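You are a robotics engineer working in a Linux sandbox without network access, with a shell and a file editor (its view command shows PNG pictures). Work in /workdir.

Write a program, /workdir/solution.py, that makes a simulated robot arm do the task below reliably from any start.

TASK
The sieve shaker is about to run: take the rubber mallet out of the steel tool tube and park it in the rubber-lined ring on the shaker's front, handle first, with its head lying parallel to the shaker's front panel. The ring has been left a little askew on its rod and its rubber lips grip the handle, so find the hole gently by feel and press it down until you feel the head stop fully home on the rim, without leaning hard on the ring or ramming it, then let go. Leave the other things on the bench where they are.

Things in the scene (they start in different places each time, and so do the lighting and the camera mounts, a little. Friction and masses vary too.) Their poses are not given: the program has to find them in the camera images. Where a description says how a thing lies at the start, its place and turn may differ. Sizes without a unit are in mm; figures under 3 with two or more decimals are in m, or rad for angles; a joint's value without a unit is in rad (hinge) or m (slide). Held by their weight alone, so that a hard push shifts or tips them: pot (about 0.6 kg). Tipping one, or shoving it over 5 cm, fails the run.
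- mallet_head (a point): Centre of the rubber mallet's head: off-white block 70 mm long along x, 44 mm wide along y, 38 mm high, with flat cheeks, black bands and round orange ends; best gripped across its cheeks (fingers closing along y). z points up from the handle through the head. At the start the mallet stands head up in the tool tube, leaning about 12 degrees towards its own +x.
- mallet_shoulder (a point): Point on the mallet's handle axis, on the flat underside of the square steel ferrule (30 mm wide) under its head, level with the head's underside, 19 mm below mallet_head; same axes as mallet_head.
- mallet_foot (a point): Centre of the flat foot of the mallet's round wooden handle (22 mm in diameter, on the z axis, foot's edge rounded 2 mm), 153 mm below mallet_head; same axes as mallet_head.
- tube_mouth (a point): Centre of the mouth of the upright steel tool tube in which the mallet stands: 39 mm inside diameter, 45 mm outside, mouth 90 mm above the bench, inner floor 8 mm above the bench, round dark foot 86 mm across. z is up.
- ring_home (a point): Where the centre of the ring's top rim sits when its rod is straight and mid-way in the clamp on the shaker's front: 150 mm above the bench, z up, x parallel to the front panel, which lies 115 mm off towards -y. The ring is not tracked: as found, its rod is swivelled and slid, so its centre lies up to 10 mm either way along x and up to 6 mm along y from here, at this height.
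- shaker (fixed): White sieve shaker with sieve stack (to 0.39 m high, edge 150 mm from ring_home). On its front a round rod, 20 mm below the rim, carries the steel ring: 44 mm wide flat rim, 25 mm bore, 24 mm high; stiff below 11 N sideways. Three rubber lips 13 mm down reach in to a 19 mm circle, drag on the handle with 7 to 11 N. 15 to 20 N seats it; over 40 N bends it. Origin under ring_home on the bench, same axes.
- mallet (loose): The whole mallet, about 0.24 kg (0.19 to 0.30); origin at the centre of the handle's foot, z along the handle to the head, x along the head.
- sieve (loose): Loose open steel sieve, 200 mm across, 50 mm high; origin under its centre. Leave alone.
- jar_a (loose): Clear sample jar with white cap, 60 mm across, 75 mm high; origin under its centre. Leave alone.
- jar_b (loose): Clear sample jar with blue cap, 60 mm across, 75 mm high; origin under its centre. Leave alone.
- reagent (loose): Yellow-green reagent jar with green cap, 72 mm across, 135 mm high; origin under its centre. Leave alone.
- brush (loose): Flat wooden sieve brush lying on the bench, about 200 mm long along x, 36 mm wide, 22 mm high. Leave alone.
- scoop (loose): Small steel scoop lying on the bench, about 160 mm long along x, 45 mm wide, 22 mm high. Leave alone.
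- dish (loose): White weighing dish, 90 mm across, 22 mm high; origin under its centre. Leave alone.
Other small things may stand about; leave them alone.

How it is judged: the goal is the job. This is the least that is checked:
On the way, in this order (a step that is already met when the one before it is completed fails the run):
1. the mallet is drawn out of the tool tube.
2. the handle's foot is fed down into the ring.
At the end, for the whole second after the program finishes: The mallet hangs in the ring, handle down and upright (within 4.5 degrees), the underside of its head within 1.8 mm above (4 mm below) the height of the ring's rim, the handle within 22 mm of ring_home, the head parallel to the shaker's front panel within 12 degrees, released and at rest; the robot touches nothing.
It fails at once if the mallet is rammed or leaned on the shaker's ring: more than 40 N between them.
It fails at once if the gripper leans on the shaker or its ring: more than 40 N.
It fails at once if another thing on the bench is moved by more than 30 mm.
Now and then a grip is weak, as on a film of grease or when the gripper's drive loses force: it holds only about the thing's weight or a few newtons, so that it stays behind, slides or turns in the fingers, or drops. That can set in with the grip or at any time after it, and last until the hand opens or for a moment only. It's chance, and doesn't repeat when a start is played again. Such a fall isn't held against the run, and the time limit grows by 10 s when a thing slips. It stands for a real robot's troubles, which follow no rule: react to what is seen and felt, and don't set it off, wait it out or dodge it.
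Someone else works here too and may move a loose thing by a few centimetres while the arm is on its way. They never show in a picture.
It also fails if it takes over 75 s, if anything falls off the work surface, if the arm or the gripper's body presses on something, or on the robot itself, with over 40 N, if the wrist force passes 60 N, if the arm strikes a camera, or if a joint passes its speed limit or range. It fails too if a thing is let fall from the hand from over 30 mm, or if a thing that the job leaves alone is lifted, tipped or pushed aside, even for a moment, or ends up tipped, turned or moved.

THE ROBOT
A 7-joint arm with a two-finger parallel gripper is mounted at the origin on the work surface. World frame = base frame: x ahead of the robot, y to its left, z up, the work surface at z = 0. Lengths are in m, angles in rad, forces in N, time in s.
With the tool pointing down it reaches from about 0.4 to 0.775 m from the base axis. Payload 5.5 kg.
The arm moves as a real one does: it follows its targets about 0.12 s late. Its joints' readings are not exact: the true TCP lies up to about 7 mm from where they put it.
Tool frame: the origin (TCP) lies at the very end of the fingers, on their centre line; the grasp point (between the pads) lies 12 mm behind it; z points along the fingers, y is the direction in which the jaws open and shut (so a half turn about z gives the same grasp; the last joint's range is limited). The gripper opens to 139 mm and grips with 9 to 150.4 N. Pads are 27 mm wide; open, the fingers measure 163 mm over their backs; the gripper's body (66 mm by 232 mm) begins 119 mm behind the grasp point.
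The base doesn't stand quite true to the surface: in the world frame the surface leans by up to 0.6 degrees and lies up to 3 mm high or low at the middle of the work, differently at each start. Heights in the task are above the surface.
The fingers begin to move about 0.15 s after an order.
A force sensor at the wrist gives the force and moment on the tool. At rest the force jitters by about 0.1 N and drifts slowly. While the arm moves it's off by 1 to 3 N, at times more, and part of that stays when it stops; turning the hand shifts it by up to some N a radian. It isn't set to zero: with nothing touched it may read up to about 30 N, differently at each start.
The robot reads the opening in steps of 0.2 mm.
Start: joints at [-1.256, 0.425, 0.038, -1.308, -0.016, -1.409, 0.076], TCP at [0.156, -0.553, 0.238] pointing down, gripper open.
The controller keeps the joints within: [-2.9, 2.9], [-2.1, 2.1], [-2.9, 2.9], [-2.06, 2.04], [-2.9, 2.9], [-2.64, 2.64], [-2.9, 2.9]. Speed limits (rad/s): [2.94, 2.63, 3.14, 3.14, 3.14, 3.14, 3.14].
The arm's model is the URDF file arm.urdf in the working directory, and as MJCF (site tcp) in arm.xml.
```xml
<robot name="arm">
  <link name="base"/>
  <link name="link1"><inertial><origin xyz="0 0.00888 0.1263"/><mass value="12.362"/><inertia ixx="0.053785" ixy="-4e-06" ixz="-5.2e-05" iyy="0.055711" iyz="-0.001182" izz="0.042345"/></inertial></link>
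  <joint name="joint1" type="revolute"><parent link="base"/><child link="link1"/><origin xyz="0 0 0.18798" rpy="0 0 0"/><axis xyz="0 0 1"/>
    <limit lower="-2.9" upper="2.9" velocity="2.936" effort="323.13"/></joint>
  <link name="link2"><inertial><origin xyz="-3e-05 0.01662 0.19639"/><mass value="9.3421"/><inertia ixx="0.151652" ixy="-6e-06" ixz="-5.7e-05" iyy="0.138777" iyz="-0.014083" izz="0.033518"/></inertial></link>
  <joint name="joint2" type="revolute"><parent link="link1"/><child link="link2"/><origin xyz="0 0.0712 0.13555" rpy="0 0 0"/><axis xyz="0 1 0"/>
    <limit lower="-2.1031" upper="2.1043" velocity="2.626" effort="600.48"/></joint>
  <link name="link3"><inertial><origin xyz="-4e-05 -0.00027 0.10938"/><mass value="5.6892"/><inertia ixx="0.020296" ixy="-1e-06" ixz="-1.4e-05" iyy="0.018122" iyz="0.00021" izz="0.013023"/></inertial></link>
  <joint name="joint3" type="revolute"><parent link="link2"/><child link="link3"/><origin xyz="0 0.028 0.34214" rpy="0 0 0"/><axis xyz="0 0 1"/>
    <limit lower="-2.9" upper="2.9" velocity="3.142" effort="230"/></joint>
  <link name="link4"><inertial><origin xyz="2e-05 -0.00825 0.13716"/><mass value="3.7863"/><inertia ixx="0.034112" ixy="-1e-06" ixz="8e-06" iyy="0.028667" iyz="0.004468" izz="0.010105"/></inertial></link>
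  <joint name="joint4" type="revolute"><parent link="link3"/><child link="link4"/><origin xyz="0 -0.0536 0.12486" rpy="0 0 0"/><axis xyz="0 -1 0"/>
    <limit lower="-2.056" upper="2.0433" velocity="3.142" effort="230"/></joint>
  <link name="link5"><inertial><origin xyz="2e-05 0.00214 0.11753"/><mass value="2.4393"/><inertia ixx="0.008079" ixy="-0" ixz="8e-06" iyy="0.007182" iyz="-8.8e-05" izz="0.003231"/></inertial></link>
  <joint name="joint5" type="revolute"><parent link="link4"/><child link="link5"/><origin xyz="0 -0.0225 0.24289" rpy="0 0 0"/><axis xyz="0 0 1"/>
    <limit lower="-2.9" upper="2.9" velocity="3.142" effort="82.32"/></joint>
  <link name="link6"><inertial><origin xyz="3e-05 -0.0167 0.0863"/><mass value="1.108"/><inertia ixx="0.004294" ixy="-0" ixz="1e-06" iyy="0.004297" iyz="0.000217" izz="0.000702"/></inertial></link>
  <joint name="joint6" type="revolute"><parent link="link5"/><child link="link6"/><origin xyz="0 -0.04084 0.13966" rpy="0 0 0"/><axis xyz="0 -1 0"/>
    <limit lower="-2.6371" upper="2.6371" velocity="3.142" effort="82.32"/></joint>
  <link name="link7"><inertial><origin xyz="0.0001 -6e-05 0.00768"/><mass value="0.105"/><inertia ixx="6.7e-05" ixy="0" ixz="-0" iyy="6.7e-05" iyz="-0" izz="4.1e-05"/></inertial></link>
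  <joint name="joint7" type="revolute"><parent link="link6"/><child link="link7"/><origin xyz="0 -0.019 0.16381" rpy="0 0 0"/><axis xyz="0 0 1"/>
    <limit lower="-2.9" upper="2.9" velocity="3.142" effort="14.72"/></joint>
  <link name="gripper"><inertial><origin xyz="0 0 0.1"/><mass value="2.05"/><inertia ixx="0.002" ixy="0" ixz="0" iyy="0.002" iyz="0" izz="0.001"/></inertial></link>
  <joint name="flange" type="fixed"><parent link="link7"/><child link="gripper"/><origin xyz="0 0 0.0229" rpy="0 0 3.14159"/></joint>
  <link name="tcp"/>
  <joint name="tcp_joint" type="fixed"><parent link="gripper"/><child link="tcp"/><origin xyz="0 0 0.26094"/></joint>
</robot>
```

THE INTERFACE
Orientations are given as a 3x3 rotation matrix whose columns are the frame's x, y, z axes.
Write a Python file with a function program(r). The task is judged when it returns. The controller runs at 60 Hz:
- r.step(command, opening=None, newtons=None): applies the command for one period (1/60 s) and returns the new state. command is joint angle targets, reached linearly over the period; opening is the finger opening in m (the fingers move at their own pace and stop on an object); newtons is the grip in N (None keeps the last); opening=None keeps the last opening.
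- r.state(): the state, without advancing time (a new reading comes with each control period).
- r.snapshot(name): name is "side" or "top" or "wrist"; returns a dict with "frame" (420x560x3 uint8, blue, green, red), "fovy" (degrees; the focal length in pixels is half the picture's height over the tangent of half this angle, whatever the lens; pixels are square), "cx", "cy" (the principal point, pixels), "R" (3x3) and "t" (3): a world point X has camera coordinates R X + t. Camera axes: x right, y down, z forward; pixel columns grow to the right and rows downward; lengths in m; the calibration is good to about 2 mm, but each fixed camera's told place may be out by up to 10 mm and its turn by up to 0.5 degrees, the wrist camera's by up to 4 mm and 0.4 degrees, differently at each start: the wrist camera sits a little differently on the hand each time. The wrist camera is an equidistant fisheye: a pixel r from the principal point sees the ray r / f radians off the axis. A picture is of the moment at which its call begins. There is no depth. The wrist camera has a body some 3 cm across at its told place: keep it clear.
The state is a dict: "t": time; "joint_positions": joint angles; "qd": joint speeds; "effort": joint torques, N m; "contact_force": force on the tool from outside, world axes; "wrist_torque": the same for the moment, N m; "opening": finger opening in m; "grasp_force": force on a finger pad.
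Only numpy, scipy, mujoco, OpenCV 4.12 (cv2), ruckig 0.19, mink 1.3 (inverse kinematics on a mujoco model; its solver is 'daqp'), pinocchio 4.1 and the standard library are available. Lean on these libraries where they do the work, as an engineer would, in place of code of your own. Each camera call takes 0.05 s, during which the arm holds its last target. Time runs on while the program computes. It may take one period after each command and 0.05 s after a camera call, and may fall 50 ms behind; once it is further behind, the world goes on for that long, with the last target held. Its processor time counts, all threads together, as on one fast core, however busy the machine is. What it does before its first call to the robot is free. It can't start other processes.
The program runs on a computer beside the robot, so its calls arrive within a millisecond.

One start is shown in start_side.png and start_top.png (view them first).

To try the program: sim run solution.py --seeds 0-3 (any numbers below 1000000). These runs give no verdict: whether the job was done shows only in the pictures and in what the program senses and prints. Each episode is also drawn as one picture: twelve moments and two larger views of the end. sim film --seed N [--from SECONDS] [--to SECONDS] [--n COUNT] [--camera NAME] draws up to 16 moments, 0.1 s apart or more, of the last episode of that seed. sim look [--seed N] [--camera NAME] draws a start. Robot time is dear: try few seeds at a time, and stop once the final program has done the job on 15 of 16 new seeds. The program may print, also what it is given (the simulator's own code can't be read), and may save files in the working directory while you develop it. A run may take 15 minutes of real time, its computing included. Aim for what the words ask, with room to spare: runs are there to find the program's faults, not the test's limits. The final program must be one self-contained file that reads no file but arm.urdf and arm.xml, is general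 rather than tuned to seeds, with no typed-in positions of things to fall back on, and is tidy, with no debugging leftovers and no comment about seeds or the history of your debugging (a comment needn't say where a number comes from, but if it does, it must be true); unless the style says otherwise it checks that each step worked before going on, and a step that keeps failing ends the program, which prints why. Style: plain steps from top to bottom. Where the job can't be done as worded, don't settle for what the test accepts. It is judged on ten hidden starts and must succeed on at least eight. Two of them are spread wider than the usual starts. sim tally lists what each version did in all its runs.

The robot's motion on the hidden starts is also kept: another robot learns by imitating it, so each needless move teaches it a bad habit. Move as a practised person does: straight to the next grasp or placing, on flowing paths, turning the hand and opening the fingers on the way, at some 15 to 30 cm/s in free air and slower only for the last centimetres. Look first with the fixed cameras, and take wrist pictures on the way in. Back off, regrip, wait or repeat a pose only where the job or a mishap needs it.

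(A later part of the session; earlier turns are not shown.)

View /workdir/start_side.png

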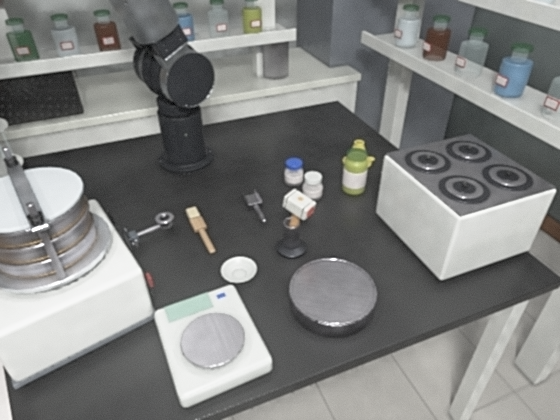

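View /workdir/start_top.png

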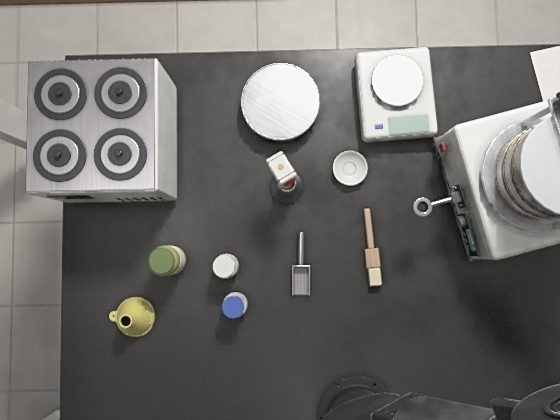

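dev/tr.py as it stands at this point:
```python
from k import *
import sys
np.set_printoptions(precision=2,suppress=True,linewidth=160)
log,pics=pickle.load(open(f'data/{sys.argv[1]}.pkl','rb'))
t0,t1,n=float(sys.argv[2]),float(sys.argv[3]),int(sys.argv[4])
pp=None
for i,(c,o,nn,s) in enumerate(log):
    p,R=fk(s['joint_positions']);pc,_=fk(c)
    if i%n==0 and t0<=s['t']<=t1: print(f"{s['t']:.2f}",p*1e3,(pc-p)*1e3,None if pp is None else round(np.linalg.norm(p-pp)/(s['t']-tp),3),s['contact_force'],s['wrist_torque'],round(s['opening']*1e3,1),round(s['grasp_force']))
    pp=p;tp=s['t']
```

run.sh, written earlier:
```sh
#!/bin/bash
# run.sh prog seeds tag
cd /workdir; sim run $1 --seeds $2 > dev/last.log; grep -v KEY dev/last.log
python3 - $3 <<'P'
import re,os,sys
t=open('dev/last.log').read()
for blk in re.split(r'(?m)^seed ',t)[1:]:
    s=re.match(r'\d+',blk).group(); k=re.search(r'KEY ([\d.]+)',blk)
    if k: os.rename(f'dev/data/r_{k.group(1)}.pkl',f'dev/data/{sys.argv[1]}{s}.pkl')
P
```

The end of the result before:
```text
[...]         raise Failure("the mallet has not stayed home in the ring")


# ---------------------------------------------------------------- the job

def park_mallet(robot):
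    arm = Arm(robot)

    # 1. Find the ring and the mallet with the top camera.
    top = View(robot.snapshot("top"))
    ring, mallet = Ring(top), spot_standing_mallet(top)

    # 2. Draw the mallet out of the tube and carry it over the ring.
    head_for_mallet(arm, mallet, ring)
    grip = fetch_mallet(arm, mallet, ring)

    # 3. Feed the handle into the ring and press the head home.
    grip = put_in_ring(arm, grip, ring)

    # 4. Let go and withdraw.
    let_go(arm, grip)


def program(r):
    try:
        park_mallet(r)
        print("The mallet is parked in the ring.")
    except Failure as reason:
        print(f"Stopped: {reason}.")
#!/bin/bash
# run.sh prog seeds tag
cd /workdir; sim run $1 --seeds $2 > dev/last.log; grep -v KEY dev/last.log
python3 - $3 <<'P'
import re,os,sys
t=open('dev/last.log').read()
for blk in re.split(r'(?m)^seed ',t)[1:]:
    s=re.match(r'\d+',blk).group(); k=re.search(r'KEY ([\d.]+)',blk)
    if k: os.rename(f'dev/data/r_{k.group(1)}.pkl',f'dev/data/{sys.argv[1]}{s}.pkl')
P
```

```bash
cd /workdir && sed -n 350,532p solution.py; cat dev/w.py
```

```text

def tube_pivot(mallet):
    """The point on the tube's axis through which the handle of a leaning mallet runs."""
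    return apply(mallet, [0, 0, -0.110])


def track_standing_mallet(view, guess, pivot):
    """The pose of the mallet in the tube from a wrist picture, even if it has been moved, or None.

    It keeps the guessed lean or, given the tube's pivot, leans whichever way its head lies from there.
    """
    near, wide = span(0.009, 0.003), span(0.08, 0.004)
    mallet, score = search_mallet(view, variations(guess, near, near, turn_z=np.radians(span(8, 8))))
    if score < 10 or pivot is not None:
        mallet, _ = search_mallet(view, variations(guess, wide, wide))
        mallet, score = search_mallet(view, variations(mallet, near, near, turn_z=np.radians(span(80, 5))))
    if score < 7:
        return None
    freedom = [0.005, 0.005, 0.004, 1e-4, 1e-4, 0.2]
    mallet = fit_mallet(view, mallet if pivot is None else aimed_at(mallet, pivot), freedom)
    if mallet is None or pivot is None:
        return mallet
    return fit_mallet(view, aimed_at(mallet, pivot), freedom)


# ---------------------------------------------------------------- the arm and its grip

class Arm:
    """Cartesian motion of the hand. Moves that overlap in time add up to one flowing path."""

    def __init__(self, robot):
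        model = mujoco.MjModel.from_xml_path("arm.xml")
        self.commanded, self.measured = mink.Configuration(model), mink.Configuration(model)
        self.reach_task = mink.FrameTask("tcp", "site", 1.0, 0.5, lm_damping=1e-3)
        self.elbow_task = mink.PostureTask(model, cost=[0, 0, 0.02, 0, 0, 0, 0], gain=0.02)
        self.elbow_task.set_target(np.zeros(7))
        self.limits = [mink.ConfigurationLimit(model),
                       mink.VelocityLimit(model, {f"joint{i}": 1.8 for i in range(1, 8)})]
        self.robot, self.state = robot, robot.state()
        self.commanded.update(self.state["joint_positions"])
        self.goal, self.moves = coordinates(self.hand()), []
        self.opening, self.newtons = None, None
        self.wrenches, self.zero = deque(maxlen=26), np.zeros(6)

    def hand(self):
        self.measured.update(self.state["joint_positions"])
        return self.measured.get_transform_frame_to_world("tcp", "site").as_matrix() @ TCP_TO_HAND

    def target(self):
        """Coordinates of the hand's present target: the goal, less what the moves have yet to cover."""
        return self.goal - sum(direction * profile.at_time(clock)[0][0]
                               for direction, profile, clock in self.moves)

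    def time_left(self):
        return max((profile.duration - clock for _, profile, clock in self.moves), default=0.0)

    def start(self, hand, speed):
        """Begin a move from the last goal to the given pose, on top of any move under way."""
        goal = coordinates(hand)
        change = goal - self.goal
        length = max(np.linalg.norm(change[:3]), 0.25 * np.linalg.norm(change[3:]), 1e-6)
        limits, profile = ruckig.InputParameter(1), ruckig.Trajectory(1)
        limits.current_position, limits.target_position = [length], [0.0]
        limits.max_velocity, limits.max_acceleration, limits.max_jerk = [speed], [0.7], [4.0]
        ruckig.Ruckig(1).calculate(limits, profile)
        self.moves.append((change / length, profile, 0.0))
        self.goal = goal

    def stop(self):
        """End all moves, and take back the height by which the target had run ahead of the hand."""
        self.goal, self.moves = self.target(), []
        self.goal[2] = self.hand()[2, 3]

    def step(self, velocity=(0, 0, 0), dt=DT):
        """One control period: advance the moves by dt, and drift at the given velocity."""
        self.goal[:3] += np.multiply(velocity, dt)
        self.moves = [(direction, profile, clock + dt) for direction, profile, clock in self.moves
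                      if clock + dt < profile.duration]
        target = self.target()
        self.reach_task.set_target(mink.SE3.from_matrix(pose(target[:3], *target[3:]) @ TCP_TO_HAND))
        speeds = mink.solve_ik(self.commanded, [self.reach_task, self.elbow_task], dt, "daqp",
                               damping=1e-6, limits=self.limits)
        self.commanded.integrate_inplace(speeds, dt)
        self.state = self.robot.step(self.commanded.q, self.opening, self.newtons)
        self.wrenches.append(np.r_[self.state["contact_force"], self.state["wrist_torque"]])

    def run(self, until_left=0.0):
        while self.time_left() > until_left:
            self.step()

    def go(self, hand, speed, until_left=0.0):
        self.start(hand, speed)
        self.run(until_left)

    def wait(self, seconds):
        for _ in range(round(seconds / DT)):
            self.step()

    def look(self, velocity=(0, 0, 0)):
        """A wrist picture and the hand's pose in it.

        The target stands still during the camera call, so it runs ahead just before and catches
        up just after, and the arm glides on.
        """
        self.step(velocity, 2.5 * DT)
        view, hand = View(self.robot.snapshot("wrist"), wrist=True), self.hand()
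        self.step(velocity, 2.5 * DT)
        return view, hand

    def tare(self, periods=8, ago=0):
        """Zero the wrist sensor on its readings over some periods, ending some periods ago."""
        self.zero = np.mean(list(self.wrenches)[::-1][ago:ago + periods], 0)

    def wrench(self, periods=3):
        return np.mean(list(self.wrenches)[-periods:], 0) - self.zero

    def open_fingers(self, width):
        self.opening, start = width, self.state["opening"]
        for _ in range(round(1.5 / DT)):
            self.step()
            if self.state["opening"] > start + 0.75 * (width - start):
                return
        raise Failure("the fingers do not open")


class Grip:
    """Closes the fingers on the head and keeps track of the mallet's pose in the hand."""

    def __init__(self, arm, mallet):
        self.arm, self.unseen, self.feet = arm, 0, []
        arm.opening, arm.newtons = 0.0, GRIP_FORCE
        arm.wait(FINGER_DELAY + 0.05)
        for _ in range(round(0.5 / DT)):
            if arm.state["grasp_force"] > 0.8 * GRIP_FORCE:
                break
            arm.step()
        # The pads square the cheeks up and centre them; only the pitch is the mallet's own.
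        x, _, z, _, pitch, _ = coordinates(np.linalg.inv(arm.hand()) @ mallet)
        self.held = pose([x, 0, z], pitch=pitch)
        self.watch(*arm.look(), first=True)
        self.first_height = self.held[2, 3]

    def mallet(self):
        return self.arm.hand() @ self.held

    def foot(self):
        return apply(self.mallet(), [0, 0, -FOOT_BELOW_HEAD])

    def hand_for(self, mallet):
        return mallet @ np.linalg.inv(self.held)

    def slid(self):
        """How far the head has moved up (+) or down (-) the fingers since they closed."""
        return self.held[2, 3] - self.first_height

    def weak(self):
        return self.arm.state["grasp_force"] < 0.6 * GRIP_FORCE

    def feel(self):
        """Raise Dropped if the fingers have shut past the head; squeeze harder if they slacken."""
        if self.arm.state["opening"] < HEAD_WIDTH - 0.006:
            raise Dropped("the mallet has slipped out of the fingers")
        if self.weak():
            self.arm.newtons = FULL_GRIP_FORCE

    def run(self, until_left=0.0):
        while self.arm.time_left() > until_left:
            self.arm.step()
            self.feel()

    def watch(self, view, hand, first=False):
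        """Check the head's pose in the hand, and measure it anew if it has shifted."""
        self.feel()
        axes, to_hand = hand[:3, :3], np.linalg.inv(hand)
        seen = fit_mallet(view, hand @ self.held, [0.003, 0.003, 0.002, 1e-4, 1e-4, 0.01], axes)
        allowed = [0.0018, 0.007, 0.005] if first else [0.0008, 0.0008, 0.0025]
        if seen is None or np.any(np.abs(to_hand @ seen - self.held)[:3, 3] > allowed):
            grid = variations(self.held, x=span(0.032, 0.004), z=span(0.03, 0.006),
                              turn_y=np.radians(span(24, 8)))
            seen, _ = search_mallet(view, hand @ grid)
            for _ in range(2):
                if seen is not None:
                    seen = fit_mallet(view, seen, [0.005, 0.002, 0.01, 1e-4, 0.15, 0.01], axes)
import sys,json; sys.path.insert(0,'/workdir/dev')
import numpy as np
from rec import Rec
import k
G={}
src=open('/workdir/solution.py').read()
C=json.load(open('/workdir/dev/inject.json'))
for a,b in C.get('patch',[]):
    assert a in src,a
    src=src.replace(a,b)
exec(compile(src,'solution.py','exec'),G)
class Inj(Rec):
    t0=None
    def step(s,c,opening=None,newtons=None):
        st=s.r.state();p=k.fk(st['joint_positions'])[0]
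        if 'drop' in C:
            if s.t0 is None and st['grasp_force']>50 and eval(C['drop']): s.t0=st['t'];print('INJECT',st['t'],p)
            if s.t0 is not None and st['t']<s.t0+C.get('dur',.15): opening=C.get('open',0.047)
        if opening==0.07 and s.log[-1][1]!=0.07: s.snapshot('side')
        return Rec.step(s,c,opening,newtons)
def program(r):
    r=Inj(r)
    try:
        r.snapshot('side'); G['program'](r)
        for i in range(30): r.step(r.log[-1][0])
        r.snapshot('side')
        if C.get('close'):
            a=G['Arm'](r);h=a.hand();P=G['pose'];y=G['coordinates'](h)[3];c=h[:3,3].copy()
            a.go(P(c+[0,.10,.02],y+1.57,0.3),.3,.3);a.go(P([c[0],c[1]+.03,.165],y+1.57,1.22),.3);a.wait(.3);r.snapshot('wrist')
    finally:
        r.dump()
```

```bash
cd /workdir && echo '{"drop":"True","dur":0.8}' > dev/inject.json && dev/run.sh dev/w.py 36 a; echo '{"drop":"p[2]>0.185","dur":0.15}' > dev/inject.json && dev/run.sh dev/w.py 37 b; echo '{"patch":[["if grip.slid() > SLIDE_LIMIT or tips","if (gap<0.06 and not globals().get(\"X\") and not globals().update(X=1)) or grip.slid() > SLIDE_LIMIT or tips"]]}' > dev/inject.json && dev/run.sh dev/w.py 38 c; echo '{}' > dev/inject.json
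```

```text
seed 36: ran (19.14 s, 0.12 s of it while the program computed)
  peaks (forces smoothed over 0.04 s; joint_speed as a share of its limit): {'wrist_N': 19.77, 'joint_speed': 0.29}
  printed:
    INJECT 4.9417 [0.62892793 0.12562844 0.14789303]
    The grip is slipping; grasping again.
    The mallet is parked in the ring.
seed 36 drawn, picture: /workdir/pics/film_84_36.png
1 run
seed 37: ran (19.78 s, 0.12 s of it while the program computed)
  peaks (forces smoothed over 0.04 s; joint_speed as a share of its limit): {'wrist_N': 17.94, 'joint_speed': 0.3}
  printed:
    INJECT 5.9833 [0.59532757 0.20445034 0.18675784]
    The grip is slipping; grasping again.
    The mallet has slipped out of the fingers; looking for it in the tube.
    The mallet is parked in the ring.
seed 37 drawn, picture: /workdir/pics/film_85_37.png
1 run
seed 38: ran (17.03 s, 0.07 s of it while the program computed)
  peaks (forces smoothed over 0.04 s; joint_speed as a share of its limit): {'wrist_N': 19.65, 'joint_speed': 0.34}
  printed:
    The head has slid in the fingers; gripping again.
    The mallet is parked in the ring.
seed 38 drawn, picture: /workdir/pics/film_86_38.png
1 run
```

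```bash
cd /workdir && sim run solution.py --seeds 100-103
```

```text
seed 100: ran (15.54 s, 0.12 s of it while the program computed)
  peaks (forces smoothed over 0.04 s; joint_speed as a share of its limit): {'wrist_N': 18.44, 'joint_speed': 0.32}
  printed:
    The mallet is parked in the ring.
seed 101: ran (15.29 s, 0.12 s of it while the program computed)
  peaks (forces smoothed over 0.04 s; joint_speed as a share of its limit): {'wrist_N': 17.54, 'joint_speed': 0.24}
  printed:
    The mallet is parked in the ring.
seed 102: ran (15.43 s, 0.13 s of it while the program computed)
  peaks (forces smoothed over 0.04 s; joint_speed as a share of its limit): {'wrist_N': 19.99, 'joint_speed': 0.34}
  printed:
    The mallet is parked in the ring.
seed 103: ran (14.14 s, 0.11 s of it while the program computed)
  peaks (forces smoothed over 0.04 s; joint_speed as a share of its limit): {'wrist_N': 19.91, 'joint_speed': 0.22}
  printed:
    The mallet is parked in the ring.
seed 100 drawn, picture: /workdir/pics/film_90_100.png
seed 101 drawn, picture: /workdir/pics/film_90_101.png
seed 102 drawn, picture: /workdir/pics/film_90_102.png
seed 103 drawn, picture: /workdir/pics/film_90_103.png
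4 run
```

View /workdir/pics/film_90_100.png

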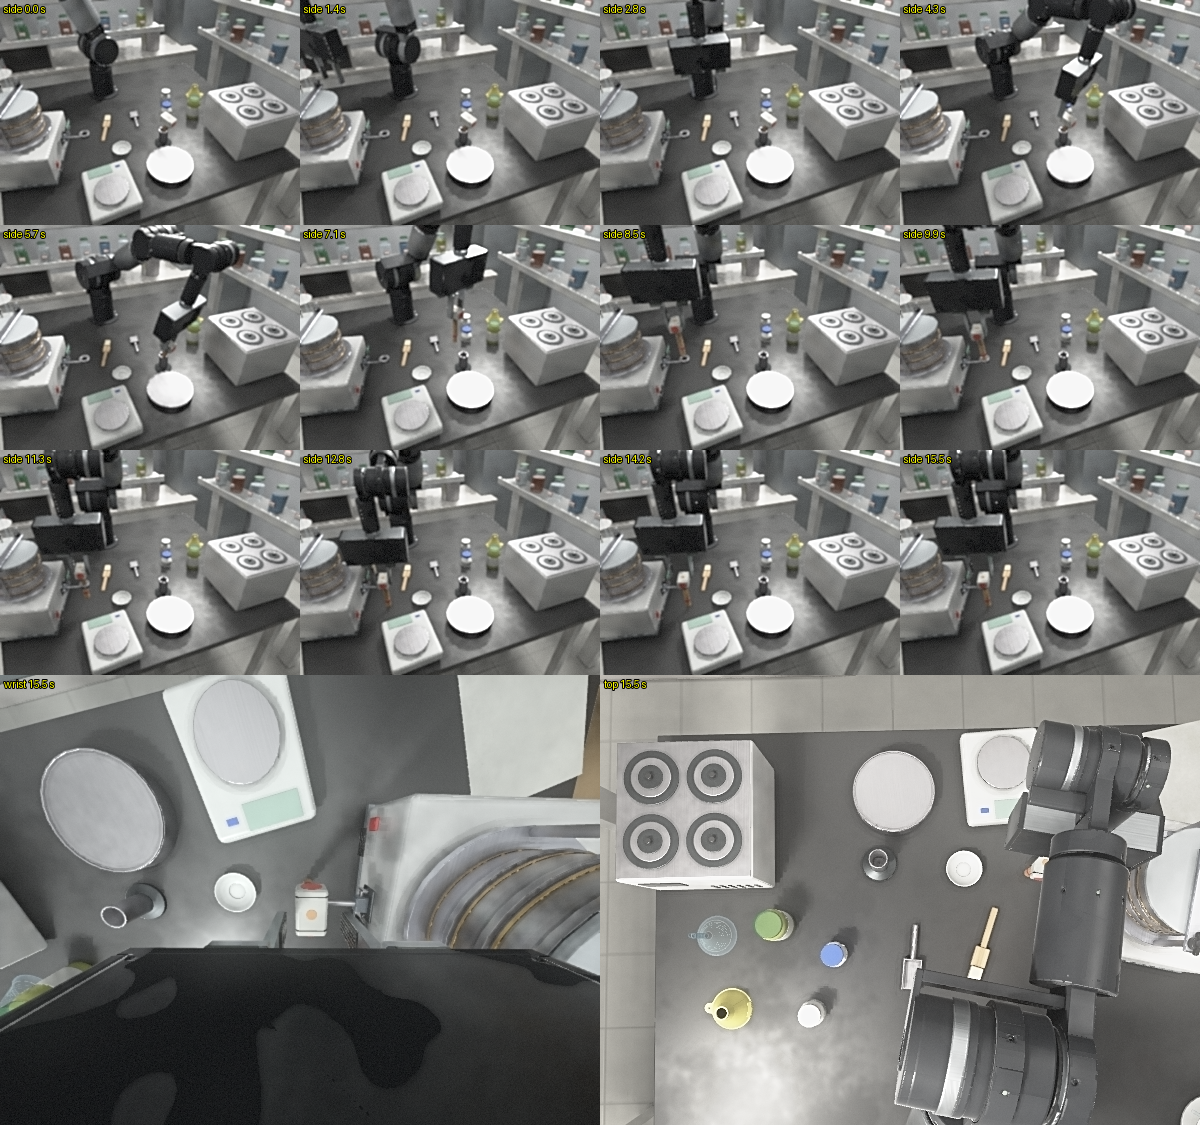

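```bash
cd /workdir && sim run solution.py --seeds 104-109
```

```text
seed 104: ran (15.03 s, 0.13 s of it while the program computed)
  peaks (forces smoothed over 0.04 s; joint_speed as a share of its limit): {'wrist_N': 18.76, 'joint_speed': 0.25}
  printed:
    The mallet is parked in the ring.
seed 105: ran (14.76 s, 0.16 s of it while the program computed)
  peaks (forces smoothed over 0.04 s; joint_speed as a share of its limit): {'wrist_N': 19.36, 'joint_speed': 0.26}
  printed:
    The mallet is parked in the ring.
seed 106: ran (14.82 s, 0.12 s of it while the program computed)
  peaks (forces smoothed over 0.04 s; joint_speed as a share of its limit): {'wrist_N': 18.71, 'joint_speed': 0.24}
  printed:
    The mallet is parked in the ring.
seed 107: ran (14.52 s, 0.13 s of it while the program computed)
  peaks (forces smoothed over 0.04 s; joint_speed as a share of its limit): {'wrist_N': 19.25, 'joint_speed': 0.25}
  printed:
    The mallet is parked in the ring.
seed 108: ran (14.2 s, 0.12 s of it while the program computed)
  peaks (forces smoothed over 0.04 s; joint_speed as a share of its limit): {'wrist_N': 18.98, 'joint_speed': 0.24}
  printed:
    The mallet is parked in the ring.
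seed 109: ran (13.91 s, 0.11 s of it while the program computed)
  peaks (forces smoothed over 0.04 s; joint_speed as a share of its limit): {'wrist_N': 18.71, 'joint_speed': 0.23}
  printed:
    The mallet is parked in the ring.
seed 104 drawn, picture: /workdir/pics/film_96_104.png
seed 105 drawn, picture: /workdir/pics/film_96_105.png
seed 106 drawn, picture: /workdir/pics/film_96_106.png
seed 107 drawn, picture: /workdir/pics/film_96_107.png
seed 108 drawn, picture: /workdir/pics/film_96_108.png
seed 109 drawn, picture: /workdir/pics/film_96_109.png
6 run
```

```bash
cd /workdir && sim run solution.py --seeds 110-115
```

```text
seed 110: ran (16.2 s, 0.17 s of it while the program computed)
  peaks (forces smoothed over 0.04 s; joint_speed as a share of its limit): {'wrist_N': 19.37, 'joint_speed': 0.35}
  printed:
    The mallet is parked in the ring.
seed 111: ran (15.21 s, 0.14 s of it while the program computed)
  peaks (forces smoothed over 0.04 s; joint_speed as a share of its limit): {'wrist_N': 19.44, 'joint_speed': 0.24}
  printed:
    The mallet is parked in the ring.
seed 112: ran (14.55 s, 0.13 s of it while the program computed)
  peaks (forces smoothed over 0.04 s; joint_speed as a share of its limit): {'wrist_N': 19.26, 'joint_speed': 0.26}
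  printed:
    The mallet is parked in the ring.
seed 113: ran (15.95 s, 0.12 s of it while the program computed)
  peaks (forces smoothed over 0.04 s; joint_speed as a share of its limit): {'wrist_N': 20.61, 'joint_speed': 0.32}
  printed:
    The mallet is parked in the ring.
seed 114: ran (15.34 s, 0.11 s of it while the program computed)
  peaks (forces smoothed over 0.04 s; joint_speed as a share of its limit): {'wrist_N': 17.93, 'joint_speed': 0.23}
  printed:
    The mallet is parked in the ring.
seed 115: ran (15.09 s, 0.11 s of it while the program computed)
  peaks (forces smoothed over 0.04 s; joint_speed as a share of its limit): {'wrist_N': 18.27, 'joint_speed': 0.23}
  printed:
    The mallet is parked in the ring.
seed 110 drawn, picture: /workdir/pics/film_102_110.png
seed 111 drawn, picture: /workdir/pics/film_102_111.png
seed 112 drawn, picture: /workdir/pics/film_102_112.png
seed 113 drawn, picture: /workdir/pics/film_102_113.png
seed 114 drawn, picture: /workdir/pics/film_102_114.png
seed 115 drawn, picture: /workdir/pics/film_102_115.png
6 run
```

```bash
cd /workdir && python3 - <<'P'
import cv2,glob,numpy as np
W=[];S=[]
for s in range(100,116):
    im=cv2.imread(glob.glob(f'pics/film_*_{s}.png')[0])
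    w=cv2.resize(im[675+130:675+290,230:430],None,fx=1.9,fy=1.9,interpolation=cv2.INTER_CUBIC); cv2.putText(w,str(s),(5,20),0,.7,(0,255,255),2);W.append(w)
    a=im[60:225,0:260];b=im[510:675,900:1160]
    c=np.hstack([a,b]).copy();cv2.putText(c,str(s),(5,20),0,.6,(0,255,255),2);S.append(c)
cv2.imwrite('pics/endw.png',np.vstack([np.hstack(W[i:i+4]) for i in range(0,16,4)]))
S+= [S[0]*0]*2
cv2.imwrite('pics/ends.png',np.vstack([np.hstack(S[i:i+3]) for i in range(0,18,3)]))
P
sim tally | tail -12
```

View /workdir/pics/endw.png

View /workdir/pics/ends.png

```text
version 1, dev/grab.py: 2 runs, on seeds 0-1; peak wrist force 0 N, highest fall 0 mm, largest shift of a thing to be left alone 0 mm
version 2, dev/grab.py: 24 runs, on seeds 0-23; peak wrist force 0 N, highest fall 0 mm, largest shift of a thing to be left alone 0 mm
version 3, dev/t.py: 1 runs, on seeds 0; peak wrist force 0 N, highest fall 0 mm, largest shift of a thing to be left alone 0 mm
version 4, dev/e1.py: 3 runs, on seeds 3-5; peak wrist force 3 N, highest fall 0 mm, largest shift of a thing to be left alone 0 mm
version 5, dev/e2.py: 3 runs, on seeds 3-5; peak wrist force 18 N, highest fall 1 mm, largest shift of a thing to be left alone 0 mm
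version 6, dev/w.py: 4 runs, on seeds 5-8; peak wrist force 20 N, highest fall 2 mm, largest shift of a thing to be left alone 0 mm
version 7, dev/w.py: 8 runs, on seeds 9-16; peak wrist force 20 N, highest fall 2 mm, largest shift of a thing to be left alone 0 mm
version 8, dev/w.py: 13 runs, on seeds 0-5,17-23; peak wrist force 73 N, highest fall 142 mm, largest shift of a thing to be left alone 62 mm
version 9, dev/w.py: 4 runs, on seeds 20-23; peak wrist force 22 N, highest fall 41 mm, largest shift of a thing to be left alone 0 mm
version 10, dev/w.py: 6 runs, on seeds 23-28; peak wrist force 21 N, highest fall 44 mm, largest shift of a thing to be left alone 0 mm
version 11, dev/w.py: 18 runs, on seeds 24-38; peak wrist force 20 N, highest fall 48 mm, largest shift of a thing to be left alone 0 mm
version 12, solution.py as it stands: 16 runs, on seeds 100-115; peak wrist force 21 N, highest fall 1 mm, largest shift of a thing to be left alone 0 mm
```

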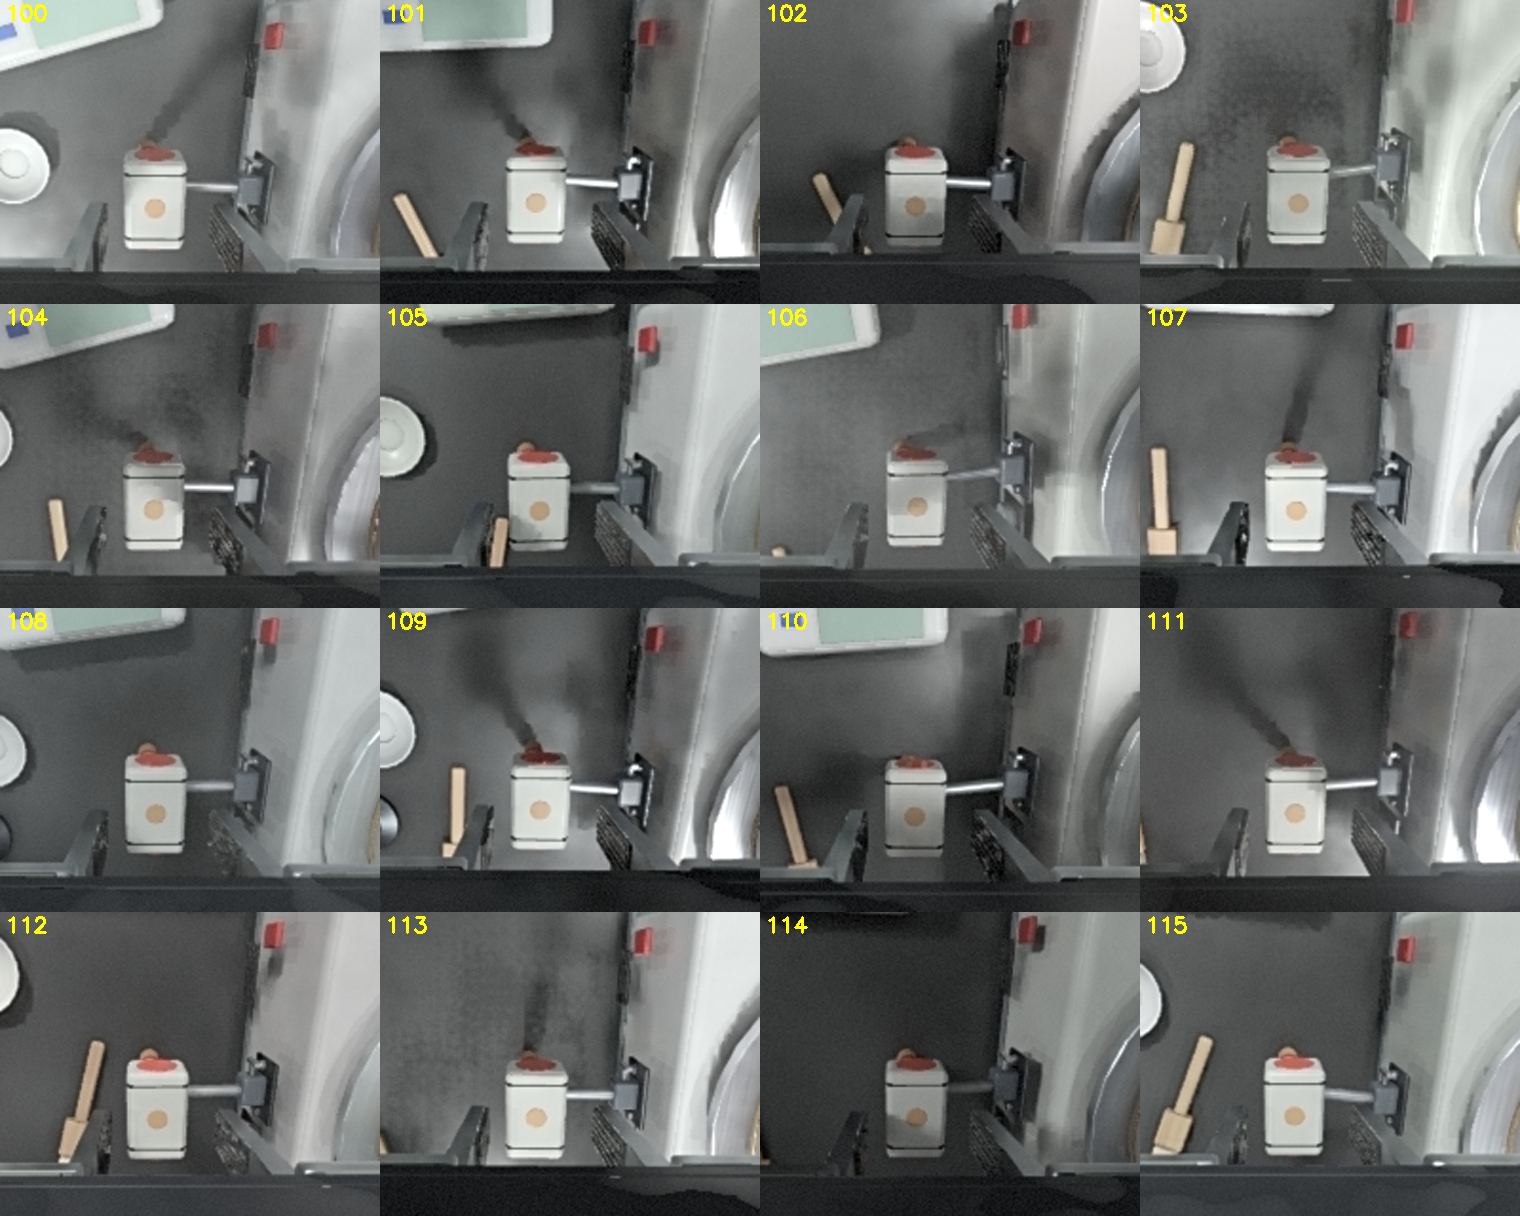

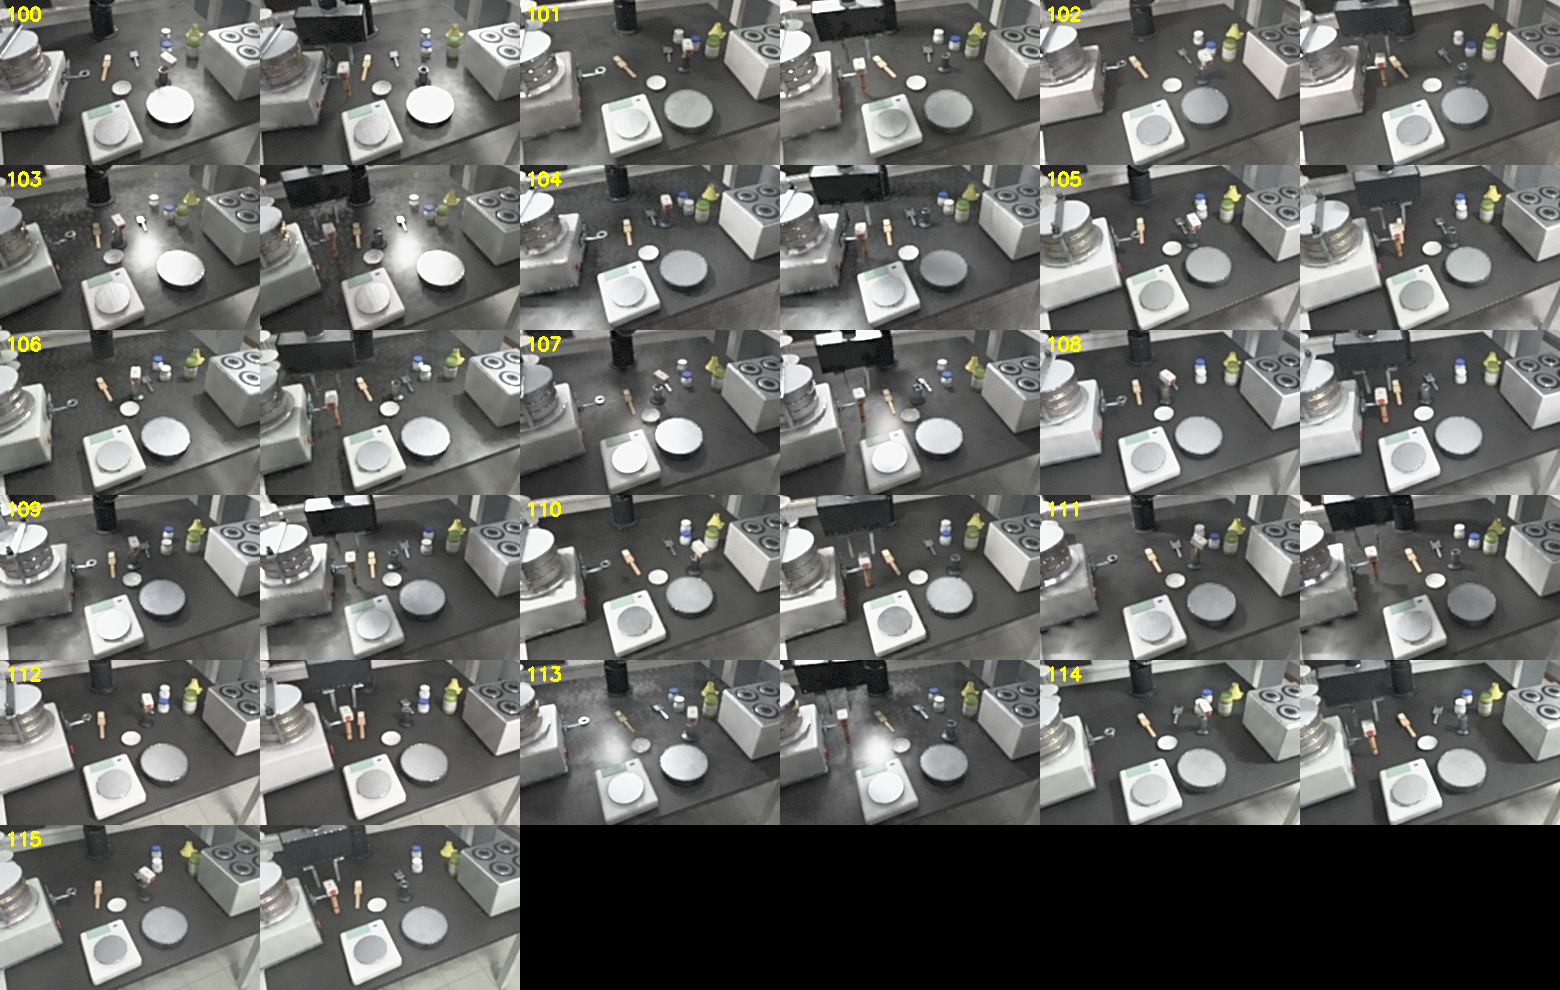

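```bash
cd /workdir && sim tally --help 2>&1 | head; python3 - <<'P'
import pickle,sys
sys.path.insert(0,'dev')
print(open('dev/rec.py').read())
P
python3 dev/tr.py b37 5.8 6.8 11; python3 -m pyflakes solution.py 2>&1 | head -3; grep -n "seed\|open(" solution.py
```

```text
usage: sim tally [-h] [program]

positional arguments:
  program

options:
  -h, --help  show this help message and exit
import pickle,time,numpy as np
class Rec:
    def __init__(s,r): s.r=r;s.log=[];s.pics=[];s.last=None
    def state(s): return s.r.state()
    def step(s,c,opening=None,newtons=None):
        st=s.r.step(c,opening,newtons); s.log.append((np.array(c),opening,newtons,st)); return st
    def snapshot(s,n):
        st=s.r.state(); p=s.r.snapshot(n); s.pics.append((n,st,p)); return p
    def dump(s):
        k=str(time.time()); print('KEY',k)
        pickle.dump((s.log,s.pics),open(f'/workdir/dev/data/r_{k}.pkl','wb'))

Traceback (most recent call last):
  File "/workdir/dev/tr.py", line 4, in <module>
    log,pics=pickle.load(open(f'data/{sys.argv[1]}.pkl','rb'))
                         ~~~~^^^^^^^^^^^^^^^^^^^^^^^^^^^^^^^^
FileNotFoundError: [Errno 2] No such file or directory: 'data/b37.pkl'
```

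```bash
cd /workdir/dev && python3 tr.py b37 4.8 7.2 25
```

```text
4.92 [596.98 204.86 144.8 ] [0.19 0.24 0.54] 0.006 [-2.44  1.24 -3.49] [-0.24 -0.68 -0.07] 93.6 0
5.38 [597.62 205.19 145.65] [-0.42 -0.25  3.61] 0.007 [-2.85  0.95 -6.44] [-0.28 -0.59 -0.04] 43.2 100
5.85 [597.31 204.02 171.67] [-1.89  1.27 12.39] 0.069 [-2.89  1.33 -7.03] [-0.39 -0.88 -0.06] 43.2 100
6.27 [591.2  210.11 233.35] [ -2.44  -0.99 -12.89] 0.039 [-2.35  1.56 -0.76] [ 0.01 -0.46 -0.09] 46.7 0
6.73 [588.83 209.05 224.51] [-0.06  0.07  1.41] 0.002 [-2.3   0.92 -4.06] [-0.12 -0.48 -0.07] 47.8 0
7.15 [585.63 206.86 227.55] [-3.05 -3.93  3.92] 0.048 [-2.53  2.44 -4.78] [-0.08 -0.49 -0.08] 100.0 0
```

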